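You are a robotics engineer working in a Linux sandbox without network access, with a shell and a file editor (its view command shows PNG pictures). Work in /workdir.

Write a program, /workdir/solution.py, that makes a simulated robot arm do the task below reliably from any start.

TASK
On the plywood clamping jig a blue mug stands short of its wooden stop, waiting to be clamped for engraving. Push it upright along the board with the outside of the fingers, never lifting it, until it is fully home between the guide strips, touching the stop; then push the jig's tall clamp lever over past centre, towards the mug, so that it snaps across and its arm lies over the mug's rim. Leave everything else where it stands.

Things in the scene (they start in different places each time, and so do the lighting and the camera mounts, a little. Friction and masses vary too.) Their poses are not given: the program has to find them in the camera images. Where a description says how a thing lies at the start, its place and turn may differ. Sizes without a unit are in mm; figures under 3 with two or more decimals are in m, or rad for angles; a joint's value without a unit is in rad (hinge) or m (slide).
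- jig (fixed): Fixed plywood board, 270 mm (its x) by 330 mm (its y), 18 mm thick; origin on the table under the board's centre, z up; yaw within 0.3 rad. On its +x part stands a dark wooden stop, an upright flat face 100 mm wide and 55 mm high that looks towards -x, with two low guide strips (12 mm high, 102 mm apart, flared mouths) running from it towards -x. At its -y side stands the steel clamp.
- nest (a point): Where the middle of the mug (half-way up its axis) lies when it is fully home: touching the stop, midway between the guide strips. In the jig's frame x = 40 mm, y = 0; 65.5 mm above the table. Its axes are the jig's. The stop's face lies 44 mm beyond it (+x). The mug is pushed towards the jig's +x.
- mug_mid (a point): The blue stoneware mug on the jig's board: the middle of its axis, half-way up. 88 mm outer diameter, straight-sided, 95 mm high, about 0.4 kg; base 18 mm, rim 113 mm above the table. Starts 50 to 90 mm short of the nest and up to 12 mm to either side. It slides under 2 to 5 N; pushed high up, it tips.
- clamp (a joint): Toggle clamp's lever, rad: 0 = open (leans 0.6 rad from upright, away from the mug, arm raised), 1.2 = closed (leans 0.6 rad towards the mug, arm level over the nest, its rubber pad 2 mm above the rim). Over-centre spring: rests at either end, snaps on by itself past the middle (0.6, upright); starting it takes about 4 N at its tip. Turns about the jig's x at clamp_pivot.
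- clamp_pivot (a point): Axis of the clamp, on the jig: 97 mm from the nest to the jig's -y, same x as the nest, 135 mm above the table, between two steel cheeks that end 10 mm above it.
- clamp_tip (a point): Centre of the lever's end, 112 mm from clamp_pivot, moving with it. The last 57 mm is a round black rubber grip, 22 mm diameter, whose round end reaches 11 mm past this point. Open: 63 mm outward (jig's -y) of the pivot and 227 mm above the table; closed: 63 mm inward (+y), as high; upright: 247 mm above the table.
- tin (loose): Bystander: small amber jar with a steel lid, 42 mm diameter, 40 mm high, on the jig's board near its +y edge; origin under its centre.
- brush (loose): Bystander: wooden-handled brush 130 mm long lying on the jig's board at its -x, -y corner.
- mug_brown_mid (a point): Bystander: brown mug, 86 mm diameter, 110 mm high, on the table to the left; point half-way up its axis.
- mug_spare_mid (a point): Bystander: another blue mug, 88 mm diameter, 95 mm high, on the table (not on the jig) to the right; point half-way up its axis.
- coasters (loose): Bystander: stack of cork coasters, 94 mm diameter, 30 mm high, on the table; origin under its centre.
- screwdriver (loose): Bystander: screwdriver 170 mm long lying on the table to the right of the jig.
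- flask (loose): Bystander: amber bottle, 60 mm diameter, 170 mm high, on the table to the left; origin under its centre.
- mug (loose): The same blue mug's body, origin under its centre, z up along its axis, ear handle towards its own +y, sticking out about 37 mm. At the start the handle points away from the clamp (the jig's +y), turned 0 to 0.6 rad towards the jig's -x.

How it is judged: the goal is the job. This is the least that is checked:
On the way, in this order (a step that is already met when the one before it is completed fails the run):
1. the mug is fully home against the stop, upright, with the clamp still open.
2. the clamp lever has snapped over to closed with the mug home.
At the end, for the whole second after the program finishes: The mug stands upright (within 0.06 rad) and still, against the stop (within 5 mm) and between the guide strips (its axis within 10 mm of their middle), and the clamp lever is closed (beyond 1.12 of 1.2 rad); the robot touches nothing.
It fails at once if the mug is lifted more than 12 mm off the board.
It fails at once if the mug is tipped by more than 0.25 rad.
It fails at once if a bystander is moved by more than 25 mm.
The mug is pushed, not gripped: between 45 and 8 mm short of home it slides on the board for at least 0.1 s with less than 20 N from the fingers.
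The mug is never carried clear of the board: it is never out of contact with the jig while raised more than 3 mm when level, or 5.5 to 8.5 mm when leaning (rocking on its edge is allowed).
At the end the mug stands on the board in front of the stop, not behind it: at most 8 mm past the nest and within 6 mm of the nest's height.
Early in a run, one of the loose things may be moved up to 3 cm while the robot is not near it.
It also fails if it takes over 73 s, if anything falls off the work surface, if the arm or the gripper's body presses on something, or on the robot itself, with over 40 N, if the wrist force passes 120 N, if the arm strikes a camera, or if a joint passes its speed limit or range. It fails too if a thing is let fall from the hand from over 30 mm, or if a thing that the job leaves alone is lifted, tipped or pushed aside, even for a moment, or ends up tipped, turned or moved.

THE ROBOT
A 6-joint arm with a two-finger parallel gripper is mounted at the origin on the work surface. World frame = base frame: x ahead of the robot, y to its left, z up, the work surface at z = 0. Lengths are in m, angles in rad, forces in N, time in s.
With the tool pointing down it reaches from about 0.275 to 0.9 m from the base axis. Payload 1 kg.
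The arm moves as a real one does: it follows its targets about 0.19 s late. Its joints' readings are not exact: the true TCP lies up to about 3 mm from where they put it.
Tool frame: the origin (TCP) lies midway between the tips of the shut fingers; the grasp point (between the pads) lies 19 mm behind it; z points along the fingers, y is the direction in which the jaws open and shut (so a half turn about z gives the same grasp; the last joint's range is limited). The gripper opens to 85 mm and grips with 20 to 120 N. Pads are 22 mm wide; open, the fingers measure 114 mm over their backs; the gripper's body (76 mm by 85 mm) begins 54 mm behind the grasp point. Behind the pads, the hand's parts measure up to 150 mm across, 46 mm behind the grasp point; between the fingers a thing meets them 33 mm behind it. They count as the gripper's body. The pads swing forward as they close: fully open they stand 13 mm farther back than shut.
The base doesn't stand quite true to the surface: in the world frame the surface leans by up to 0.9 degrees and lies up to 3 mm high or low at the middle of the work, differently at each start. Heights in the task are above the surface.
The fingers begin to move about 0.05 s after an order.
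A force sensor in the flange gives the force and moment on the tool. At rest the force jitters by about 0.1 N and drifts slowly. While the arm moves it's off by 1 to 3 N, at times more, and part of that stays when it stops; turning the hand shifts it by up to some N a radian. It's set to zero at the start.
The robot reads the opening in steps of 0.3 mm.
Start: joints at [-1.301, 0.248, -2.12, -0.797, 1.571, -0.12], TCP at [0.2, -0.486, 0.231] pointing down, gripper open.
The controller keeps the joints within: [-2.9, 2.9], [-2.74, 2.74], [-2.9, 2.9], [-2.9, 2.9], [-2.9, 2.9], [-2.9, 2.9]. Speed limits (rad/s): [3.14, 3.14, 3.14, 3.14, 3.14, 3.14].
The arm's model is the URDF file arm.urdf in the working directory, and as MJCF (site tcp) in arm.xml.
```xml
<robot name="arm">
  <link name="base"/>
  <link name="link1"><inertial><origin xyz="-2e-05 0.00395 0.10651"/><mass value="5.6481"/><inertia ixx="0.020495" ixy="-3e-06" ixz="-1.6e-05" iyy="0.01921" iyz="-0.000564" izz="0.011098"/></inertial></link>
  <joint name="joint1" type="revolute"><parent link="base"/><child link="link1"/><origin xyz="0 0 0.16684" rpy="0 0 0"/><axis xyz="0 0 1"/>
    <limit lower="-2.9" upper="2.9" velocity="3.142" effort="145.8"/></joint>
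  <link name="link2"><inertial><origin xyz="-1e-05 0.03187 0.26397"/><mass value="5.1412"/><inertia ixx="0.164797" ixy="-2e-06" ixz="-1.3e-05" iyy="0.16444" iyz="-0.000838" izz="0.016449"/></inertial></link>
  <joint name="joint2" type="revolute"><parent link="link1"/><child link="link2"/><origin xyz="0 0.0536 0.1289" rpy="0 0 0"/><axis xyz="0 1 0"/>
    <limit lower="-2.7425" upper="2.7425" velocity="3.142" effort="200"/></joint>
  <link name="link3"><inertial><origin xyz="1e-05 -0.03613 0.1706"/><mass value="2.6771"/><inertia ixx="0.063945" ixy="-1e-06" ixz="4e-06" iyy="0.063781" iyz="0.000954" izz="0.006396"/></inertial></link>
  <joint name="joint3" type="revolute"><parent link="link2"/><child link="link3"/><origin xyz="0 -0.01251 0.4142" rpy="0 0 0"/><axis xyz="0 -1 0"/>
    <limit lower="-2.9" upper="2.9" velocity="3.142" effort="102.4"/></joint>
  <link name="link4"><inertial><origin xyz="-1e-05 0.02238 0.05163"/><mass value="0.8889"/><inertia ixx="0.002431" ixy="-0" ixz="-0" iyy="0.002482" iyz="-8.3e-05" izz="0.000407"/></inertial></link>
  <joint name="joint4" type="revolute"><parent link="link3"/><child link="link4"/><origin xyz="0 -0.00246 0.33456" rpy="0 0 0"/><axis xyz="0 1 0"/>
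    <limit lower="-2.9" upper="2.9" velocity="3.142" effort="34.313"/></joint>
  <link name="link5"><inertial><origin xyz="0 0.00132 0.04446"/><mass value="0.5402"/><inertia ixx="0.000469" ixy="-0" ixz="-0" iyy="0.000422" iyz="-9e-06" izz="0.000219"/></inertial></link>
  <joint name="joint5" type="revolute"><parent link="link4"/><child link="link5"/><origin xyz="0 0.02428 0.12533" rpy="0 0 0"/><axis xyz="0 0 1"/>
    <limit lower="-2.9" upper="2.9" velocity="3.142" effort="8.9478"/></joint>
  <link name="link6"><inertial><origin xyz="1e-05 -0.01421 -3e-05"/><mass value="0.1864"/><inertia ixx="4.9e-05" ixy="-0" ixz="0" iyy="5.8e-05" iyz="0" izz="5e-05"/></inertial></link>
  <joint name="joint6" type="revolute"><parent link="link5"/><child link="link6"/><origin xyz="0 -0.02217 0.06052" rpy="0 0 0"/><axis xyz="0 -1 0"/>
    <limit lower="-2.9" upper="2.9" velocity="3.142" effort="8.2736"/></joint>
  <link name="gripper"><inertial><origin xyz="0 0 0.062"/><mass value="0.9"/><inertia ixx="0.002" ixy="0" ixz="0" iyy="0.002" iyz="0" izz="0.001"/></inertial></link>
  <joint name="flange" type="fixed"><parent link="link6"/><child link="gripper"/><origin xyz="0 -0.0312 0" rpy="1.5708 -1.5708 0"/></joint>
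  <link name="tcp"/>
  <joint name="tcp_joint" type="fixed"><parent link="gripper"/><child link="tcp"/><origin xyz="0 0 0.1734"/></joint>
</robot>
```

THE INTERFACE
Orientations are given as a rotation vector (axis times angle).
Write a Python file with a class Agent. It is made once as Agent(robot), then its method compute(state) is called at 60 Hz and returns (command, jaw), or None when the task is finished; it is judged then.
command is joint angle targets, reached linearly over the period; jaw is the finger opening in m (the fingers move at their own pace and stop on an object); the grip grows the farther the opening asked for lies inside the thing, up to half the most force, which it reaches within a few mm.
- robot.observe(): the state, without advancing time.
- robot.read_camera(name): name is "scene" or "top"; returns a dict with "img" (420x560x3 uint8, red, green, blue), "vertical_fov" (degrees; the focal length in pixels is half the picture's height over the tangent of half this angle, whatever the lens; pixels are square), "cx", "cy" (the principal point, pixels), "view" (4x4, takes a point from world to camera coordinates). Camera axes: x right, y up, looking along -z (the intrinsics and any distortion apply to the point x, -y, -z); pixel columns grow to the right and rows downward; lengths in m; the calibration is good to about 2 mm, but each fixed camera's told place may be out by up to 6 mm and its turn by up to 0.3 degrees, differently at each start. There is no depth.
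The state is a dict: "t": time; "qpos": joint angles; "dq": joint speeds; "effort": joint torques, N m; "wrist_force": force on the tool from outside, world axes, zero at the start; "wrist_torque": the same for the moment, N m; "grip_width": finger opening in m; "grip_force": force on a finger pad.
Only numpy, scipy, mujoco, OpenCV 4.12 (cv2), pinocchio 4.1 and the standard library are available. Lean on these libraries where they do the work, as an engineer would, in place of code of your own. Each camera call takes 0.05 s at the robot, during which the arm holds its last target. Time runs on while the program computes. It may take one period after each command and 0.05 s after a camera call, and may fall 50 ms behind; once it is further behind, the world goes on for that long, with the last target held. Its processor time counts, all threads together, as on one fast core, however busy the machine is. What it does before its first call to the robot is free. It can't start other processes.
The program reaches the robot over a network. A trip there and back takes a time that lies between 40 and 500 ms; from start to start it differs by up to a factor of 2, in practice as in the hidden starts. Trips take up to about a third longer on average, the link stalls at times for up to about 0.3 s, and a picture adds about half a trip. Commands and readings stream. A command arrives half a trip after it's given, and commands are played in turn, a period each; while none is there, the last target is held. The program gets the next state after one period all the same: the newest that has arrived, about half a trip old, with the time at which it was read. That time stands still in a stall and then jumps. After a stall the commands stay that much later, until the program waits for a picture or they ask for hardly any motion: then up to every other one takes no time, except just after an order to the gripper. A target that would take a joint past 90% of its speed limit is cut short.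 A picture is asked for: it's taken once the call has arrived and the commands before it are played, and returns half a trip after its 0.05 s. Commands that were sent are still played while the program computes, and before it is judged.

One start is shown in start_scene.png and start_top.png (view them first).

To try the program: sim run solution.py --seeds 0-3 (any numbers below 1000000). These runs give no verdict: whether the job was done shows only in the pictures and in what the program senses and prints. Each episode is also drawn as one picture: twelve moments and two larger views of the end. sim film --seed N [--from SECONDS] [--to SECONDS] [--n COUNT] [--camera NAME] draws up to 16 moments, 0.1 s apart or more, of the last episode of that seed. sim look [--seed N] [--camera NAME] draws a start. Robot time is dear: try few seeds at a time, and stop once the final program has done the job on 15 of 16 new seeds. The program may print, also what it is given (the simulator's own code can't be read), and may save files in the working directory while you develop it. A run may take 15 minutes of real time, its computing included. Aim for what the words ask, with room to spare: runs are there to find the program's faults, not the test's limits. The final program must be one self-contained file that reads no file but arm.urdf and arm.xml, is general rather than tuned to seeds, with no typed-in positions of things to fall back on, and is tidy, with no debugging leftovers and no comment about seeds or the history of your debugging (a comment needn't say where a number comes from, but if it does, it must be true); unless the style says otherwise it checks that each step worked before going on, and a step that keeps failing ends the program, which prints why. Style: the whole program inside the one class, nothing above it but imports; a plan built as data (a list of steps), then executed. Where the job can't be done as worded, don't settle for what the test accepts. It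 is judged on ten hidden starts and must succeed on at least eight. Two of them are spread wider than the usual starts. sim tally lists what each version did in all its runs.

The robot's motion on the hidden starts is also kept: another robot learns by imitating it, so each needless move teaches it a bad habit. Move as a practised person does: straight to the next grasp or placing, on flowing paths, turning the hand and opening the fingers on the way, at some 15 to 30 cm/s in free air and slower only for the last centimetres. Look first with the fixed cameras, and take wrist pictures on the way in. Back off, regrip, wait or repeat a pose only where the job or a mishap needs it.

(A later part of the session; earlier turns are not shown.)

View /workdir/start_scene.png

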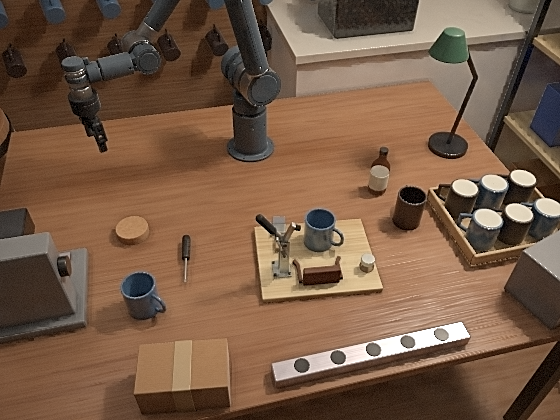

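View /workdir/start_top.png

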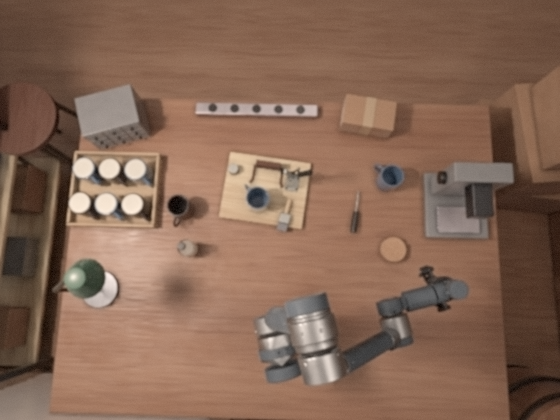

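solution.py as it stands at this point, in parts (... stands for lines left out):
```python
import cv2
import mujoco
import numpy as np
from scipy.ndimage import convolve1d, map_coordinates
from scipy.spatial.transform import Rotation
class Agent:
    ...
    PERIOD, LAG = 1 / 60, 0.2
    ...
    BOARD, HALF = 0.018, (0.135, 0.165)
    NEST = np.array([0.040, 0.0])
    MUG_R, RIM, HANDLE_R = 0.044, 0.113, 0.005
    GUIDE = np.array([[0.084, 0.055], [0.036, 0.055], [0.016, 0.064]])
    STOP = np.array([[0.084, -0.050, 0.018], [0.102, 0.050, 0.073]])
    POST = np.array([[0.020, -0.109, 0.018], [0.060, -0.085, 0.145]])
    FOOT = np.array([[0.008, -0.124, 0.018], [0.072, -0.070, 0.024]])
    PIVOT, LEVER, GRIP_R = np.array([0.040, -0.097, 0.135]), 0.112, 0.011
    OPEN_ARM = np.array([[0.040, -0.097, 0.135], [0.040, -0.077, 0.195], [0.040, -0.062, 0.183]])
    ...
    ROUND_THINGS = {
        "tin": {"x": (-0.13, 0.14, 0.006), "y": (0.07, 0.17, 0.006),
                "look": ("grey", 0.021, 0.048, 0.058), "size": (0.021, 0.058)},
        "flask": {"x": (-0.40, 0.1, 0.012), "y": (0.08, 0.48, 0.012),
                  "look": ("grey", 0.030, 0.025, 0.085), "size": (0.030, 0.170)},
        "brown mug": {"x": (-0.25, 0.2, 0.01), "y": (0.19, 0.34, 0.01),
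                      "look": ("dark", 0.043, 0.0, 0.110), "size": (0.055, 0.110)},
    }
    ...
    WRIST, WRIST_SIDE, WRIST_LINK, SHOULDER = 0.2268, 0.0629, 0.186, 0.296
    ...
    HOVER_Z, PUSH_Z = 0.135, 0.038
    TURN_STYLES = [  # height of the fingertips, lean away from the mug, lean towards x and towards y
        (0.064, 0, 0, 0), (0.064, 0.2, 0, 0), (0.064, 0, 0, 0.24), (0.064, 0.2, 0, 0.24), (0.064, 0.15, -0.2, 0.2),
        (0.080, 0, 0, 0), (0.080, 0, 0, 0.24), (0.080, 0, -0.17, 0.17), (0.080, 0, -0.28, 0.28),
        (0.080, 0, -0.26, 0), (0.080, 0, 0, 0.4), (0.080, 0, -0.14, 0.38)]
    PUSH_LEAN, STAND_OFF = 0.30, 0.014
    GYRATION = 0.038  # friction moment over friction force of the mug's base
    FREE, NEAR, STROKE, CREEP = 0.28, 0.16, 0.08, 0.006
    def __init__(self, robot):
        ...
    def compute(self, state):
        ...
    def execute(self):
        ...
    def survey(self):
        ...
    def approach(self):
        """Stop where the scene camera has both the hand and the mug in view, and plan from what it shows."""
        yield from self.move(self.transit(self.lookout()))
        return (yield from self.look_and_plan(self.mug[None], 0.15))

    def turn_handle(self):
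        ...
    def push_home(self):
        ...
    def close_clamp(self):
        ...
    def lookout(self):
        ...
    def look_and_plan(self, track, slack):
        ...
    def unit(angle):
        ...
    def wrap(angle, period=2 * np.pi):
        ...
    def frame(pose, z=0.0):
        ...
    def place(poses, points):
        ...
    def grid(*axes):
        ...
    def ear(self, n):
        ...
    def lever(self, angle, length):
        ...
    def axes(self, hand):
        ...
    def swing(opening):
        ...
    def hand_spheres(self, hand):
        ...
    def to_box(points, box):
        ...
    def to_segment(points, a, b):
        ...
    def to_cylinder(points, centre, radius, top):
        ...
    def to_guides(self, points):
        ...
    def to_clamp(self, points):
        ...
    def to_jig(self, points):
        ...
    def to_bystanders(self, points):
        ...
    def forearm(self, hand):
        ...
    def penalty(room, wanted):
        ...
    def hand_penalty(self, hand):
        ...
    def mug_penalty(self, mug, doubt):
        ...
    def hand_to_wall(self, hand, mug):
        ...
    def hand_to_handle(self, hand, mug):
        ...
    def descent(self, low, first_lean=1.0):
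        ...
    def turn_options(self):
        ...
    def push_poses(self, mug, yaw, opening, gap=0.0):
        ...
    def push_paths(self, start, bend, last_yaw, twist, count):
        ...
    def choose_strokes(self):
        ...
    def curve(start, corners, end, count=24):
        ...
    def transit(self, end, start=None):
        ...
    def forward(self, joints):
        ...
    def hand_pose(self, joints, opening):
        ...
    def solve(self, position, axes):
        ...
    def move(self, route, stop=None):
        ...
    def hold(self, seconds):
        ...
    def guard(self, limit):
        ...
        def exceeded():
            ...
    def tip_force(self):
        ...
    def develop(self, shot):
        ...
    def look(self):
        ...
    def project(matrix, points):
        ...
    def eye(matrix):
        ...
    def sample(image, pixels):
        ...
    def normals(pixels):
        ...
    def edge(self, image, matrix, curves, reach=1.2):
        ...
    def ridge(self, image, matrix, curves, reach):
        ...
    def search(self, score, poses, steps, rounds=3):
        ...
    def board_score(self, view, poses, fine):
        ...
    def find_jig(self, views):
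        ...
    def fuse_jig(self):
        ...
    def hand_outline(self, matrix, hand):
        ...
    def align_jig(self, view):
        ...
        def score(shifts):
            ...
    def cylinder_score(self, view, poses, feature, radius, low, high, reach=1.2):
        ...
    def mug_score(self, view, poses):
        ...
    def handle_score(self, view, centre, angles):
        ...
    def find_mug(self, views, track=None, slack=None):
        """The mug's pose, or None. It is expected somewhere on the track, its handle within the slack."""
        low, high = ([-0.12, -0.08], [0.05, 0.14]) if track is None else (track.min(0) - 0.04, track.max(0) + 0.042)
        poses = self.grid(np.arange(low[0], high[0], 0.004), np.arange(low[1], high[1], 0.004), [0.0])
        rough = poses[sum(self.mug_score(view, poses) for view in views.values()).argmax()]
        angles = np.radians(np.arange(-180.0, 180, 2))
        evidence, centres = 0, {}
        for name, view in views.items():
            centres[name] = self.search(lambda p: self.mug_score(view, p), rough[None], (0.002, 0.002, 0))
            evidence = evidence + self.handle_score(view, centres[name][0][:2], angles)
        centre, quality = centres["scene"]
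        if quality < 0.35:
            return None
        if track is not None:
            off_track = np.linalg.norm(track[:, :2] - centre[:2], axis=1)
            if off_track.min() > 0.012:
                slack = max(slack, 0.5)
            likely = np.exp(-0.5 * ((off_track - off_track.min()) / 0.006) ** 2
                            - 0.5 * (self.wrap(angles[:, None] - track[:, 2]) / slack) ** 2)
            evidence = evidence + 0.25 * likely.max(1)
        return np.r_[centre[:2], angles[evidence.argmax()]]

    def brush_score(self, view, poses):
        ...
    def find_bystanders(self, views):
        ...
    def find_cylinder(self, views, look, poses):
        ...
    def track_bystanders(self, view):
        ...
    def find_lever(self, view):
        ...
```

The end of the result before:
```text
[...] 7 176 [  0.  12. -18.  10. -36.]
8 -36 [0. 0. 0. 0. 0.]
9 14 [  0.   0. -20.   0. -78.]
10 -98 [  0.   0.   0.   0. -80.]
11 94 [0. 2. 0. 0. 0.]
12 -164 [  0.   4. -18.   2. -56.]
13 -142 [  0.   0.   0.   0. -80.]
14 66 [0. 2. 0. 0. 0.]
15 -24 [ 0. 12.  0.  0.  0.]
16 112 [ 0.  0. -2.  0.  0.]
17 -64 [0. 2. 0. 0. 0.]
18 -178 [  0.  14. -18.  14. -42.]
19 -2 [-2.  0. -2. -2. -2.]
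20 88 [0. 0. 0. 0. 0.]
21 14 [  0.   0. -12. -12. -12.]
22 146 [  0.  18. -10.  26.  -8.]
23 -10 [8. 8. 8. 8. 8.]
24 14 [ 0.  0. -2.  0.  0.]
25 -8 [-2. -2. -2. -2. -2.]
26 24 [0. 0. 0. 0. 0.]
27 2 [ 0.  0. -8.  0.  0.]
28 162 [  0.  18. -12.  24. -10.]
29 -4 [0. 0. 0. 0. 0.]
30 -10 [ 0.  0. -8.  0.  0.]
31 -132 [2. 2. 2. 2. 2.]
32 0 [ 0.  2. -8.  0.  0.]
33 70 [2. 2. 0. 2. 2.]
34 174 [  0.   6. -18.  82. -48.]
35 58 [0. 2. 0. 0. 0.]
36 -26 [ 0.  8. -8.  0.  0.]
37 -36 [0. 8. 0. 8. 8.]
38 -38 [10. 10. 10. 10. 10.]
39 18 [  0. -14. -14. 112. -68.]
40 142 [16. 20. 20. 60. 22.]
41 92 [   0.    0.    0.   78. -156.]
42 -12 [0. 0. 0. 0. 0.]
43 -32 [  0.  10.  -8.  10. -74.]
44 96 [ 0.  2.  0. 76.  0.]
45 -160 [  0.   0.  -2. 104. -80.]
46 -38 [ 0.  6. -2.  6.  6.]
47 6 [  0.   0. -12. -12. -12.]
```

```bash
cd /workdir; sed -i 's/self.look_and_plan(self.mug\[None\], 0.15)/self.look_and_plan(self.mug[None], 0.08)/;s/evidence + 0.25 \* likely/evidence + 0.22 * likely/' solution.py; cat solution.py devtail.py > dev.py; sim run dev.py --seeds 3,23,43,32,39,37 2>&1 | grep -v drawn
```

```text
seed 3: ran (20.38 s, 0.42 s of it while the program computed)
  peaks (forces smoothed over 0.04 s; joint_speed as a share of its limit): {'wrist_N': 18.36, 'joint_speed': 0.53}
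  printed:
      t=0.0 plan cost 2.9 | push yaw -36->0 w40 lean 0.30 end 84 | turn 60 cost 2.6 to [-59.  54.  48.] cross 0 z 0.064 lean [0. 0.] from [-52.  35. -12.]
    log logs/216165983.pkl
      t=4.0 plan cost 2.8 | push yaw -36->0 w40 lean 0.30 end 84 | turn 60 cost 2.4 to [-59.  54.  48.] cross 0 z 0.064 lean [0. 0.] from [-52.  35. -12.]
    The mug is at -52, 35 mm, its handle at -12 deg.
      t=8.7 plan cost 0.3 | push yaw -36->0 w40 lean 0.30 end 82 from [-54.  52.  46.]
    The mug is at -54, 52 mm, its handle at 46 deg.
    Pushed: the mug is seen -0.4, -2.0 mm from the nest; the hand stopped +1.5 mm from where the stop was expected.
    The lever is seen at 1.17 rad.
    The mug is home and the clamp is closed.
    handle 84.0 jig [ 5.779e-01  4.130e-02 -3.000e-04]
seed 23: ran (20.4 s, 0.34 s of it while the program computed)
  peaks (forces smoothed over 0.04 s; joint_speed as a share of its limit): {'wrist_N': 16.12, 'joint_speed': 0.49}
  printed:
      t=0.0 plan cost 6.3 | push yaw -12->0 w40 lean 0.30 end 74 | turn 72 cost 6.2 to [-51.  23.  62.] cross 0 z 0.080 lean [-0.14  0.38] from [-40.   1. -10.]
    log logs/216166283.pkl
      t=4.0 plan cost 6.3 | push yaw -12->0 w40 lean 0.30 end 74 | turn 72 cost 6.2 to [-50.  23.  62.] cross 0 z 0.080 lean [-0.14  0.38] from [-39.   1. -10.]
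    The mug is at -39, 1 mm, its handle at -10 deg.
      t=8.9 plan cost 0.1 | push yaw -12->0 w40 lean 0.30 end 74 from [-52.  18.  62.]
    The mug is at -52, 18 mm, its handle at 62 deg.
    Pushed: the mug is seen +1.4, -2.5 mm from the nest; the hand stopped +3.3 mm from where the stop was expected.
    The lever is seen at 1.27 rad.
    The mug is home and the clamp is closed.
    handle 70.0 jig [0.478  0.1813 0.0005]
seed 43: ran (18.66 s, 0.34 s of it while the program computed)
  peaks (forces smoothed over 0.04 s; joint_speed as a share of its limit): {'wrist_N': 22.07, 'joint_speed': 0.57}
  printed:
      t=0.0 plan cost 15.1 | push yaw -32->-8 w40 lean 0.30 end 78 | turn 84 cost 14.8 to [-28.  32.  54.] cross 0 z 0.080 lean [-0.28  0.28] from [-22.   5. -30.]
    log logs/216166274.pkl
      t=3.7 plan cost 14.2 | push yaw 16->-8 w56 lean 0.30 end -68 | turn -12 cost 4.1 to [-26.   0. -44.] cross 0 z 0.080 lean [0.  0.4] from [-23.   4. -32.]
    The mug is at -23, 4 mm, its handle at -32 deg.
      t=7.3 plan cost 10.7 | push yaw 8->-16 w56 lean 0.30 end -62 from [-23.   2. -38.]
    The mug is at -23, 2 mm, its handle at -38 deg.
    Pushed: the mug is seen -1.2, +4.0 mm from the nest; the hand stopped +0.7 mm from where the stop was expected.
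    The lever is seen at 1.17 rad.
    The mug is home and the clamp is closed.
    handle -54.0 jig [ 4.721e-01 -9.000e-03  1.000e-04]
seed 32: ran (21.67 s, 0.33 s of it while the program computed)
  peaks (forces smoothed over 0.04 s; joint_speed as a share of its limit): {'wrist_N': 25.11, 'joint_speed': 0.38}
  printed:
      t=0.0 plan cost 4.1 | push yaw -8->-8 w56 lean 0.30 end -70 | turn -72 cost 2.3 to [-86.  65. -70.] cross 0 z 0.064 lean [0.2  0.01] from [-72.  85.   2.]
    log logs/216166331.pkl
      t=4.5 plan cost 3.9 | push yaw -8->-8 w56 lean 0.30 end -70 | turn -72 cost 2.2 to [-86.  64. -70.] cross 0 z 0.064 lean [0.2  0.01] from [-72.  85.   2.]
    The mug is at -72, 85 mm, its handle at 2 deg.
      t=9.3 plan cost 0.8 | push yaw -8->-8 w56 lean 0.30 end -70 from [-81.  65. -70.]
    The mug is at -81, 65 mm, its handle at -70 deg.
    Pushed: the mug is seen -0.6, +2.0 mm from the nest; the hand stopped +3.6 mm from where the stop was expected.
    The lever is seen at 1.20 rad.
    The mug is home and the clamp is closed.
    handle -158.0 jig [5.930e-01 1.447e-01 4.000e-04]
seed 39: ran (18.02 s, 0.28 s of it while the program computed)
  peaks (forces smoothed over 0.04 s; joint_speed as a share of its limit): {'wrist_N': 20.79, 'joint_speed': 0.69}
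  printed:
      t=0.0 plan cost 2.0 | push yaw 0->0 w40 lean 0.21 end 90 | turn 72 cost 1.9 to [-50.  19.  90.] cross -90 z 0.080 lean [0. 0.] from [-30.   5.  18.]
    log logs/216197353.pkl
      t=3.3 plan cost 1.9 | push yaw 0->0 w40 lean 0.23 end 80 | turn 60 cost 1.9 to [-46.  17.  80.] cross -90 z 0.080 lean [0. 0.] from [-30.   4.  20.]
    The mug is at -30, 4 mm, its handle at 20 deg.
      t=7.1 plan cost 0.0 | push yaw 0->0 w40 lean 0.24 end 76 from [-42.  13.  76.]
    The mug is at -42, 13 mm, its handle at 76 deg.
    Pushed: the mug is seen -0.3, -2.5 mm from the nest; the hand stopped +0.8 mm from where the stop was expected.
    The lever is seen at 1.17 rad.
    The mug is home and the clamp is closed.
    handle 72.0 jig [ 4.652e-01 -1.500e-02  4.000e-04]
seed 37: ran (20.24 s, 0.42 s of it while the program computed)
  peaks (forces smoothed over 0.04 s; joint_speed as a share of its limit): {'wrist_N': 21.65, 'joint_speed': 0.49}
  printed:
      t=0.0 plan cost 3.6 | push yaw 0->0 w40 lean 0.30 end -120 | turn -84 cost 3.5 to [ -87.    2. -120.] cross 0 z 0.064 lean [-0.08  0.11] from [-59.   8. -36.]
    log logs/216198297.pkl
      t=3.8 plan cost 3.5 | push yaw 0->0 w40 lean 0.30 end -120 | turn -84 cost 3.4 to [ -87.    2. -120.] cross 0 z 0.064 lean [-0.08  0.11] from [-59.   8. -36.]
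    The mug is at -59, 8 mm, its handle at -36 deg.
      t=9.3 plan cost 0.1 | push yaw -8->-8 w40 lean 0.30 end -124 from [ -80.    4. -124.]
    The mug is at -80, 4 mm, its handle at -124 deg.
    Pushed: the mug is seen +1.5, +1.0 mm from the nest; the hand stopped -0.7 mm from where the stop was expected.
    The lever is seen at 1.23 rad.
    The mug is home and the clamp is closed.
    handle -122.0 jig [ 6.362e-01  6.000e-03 -5.000e-04]
6 run
```

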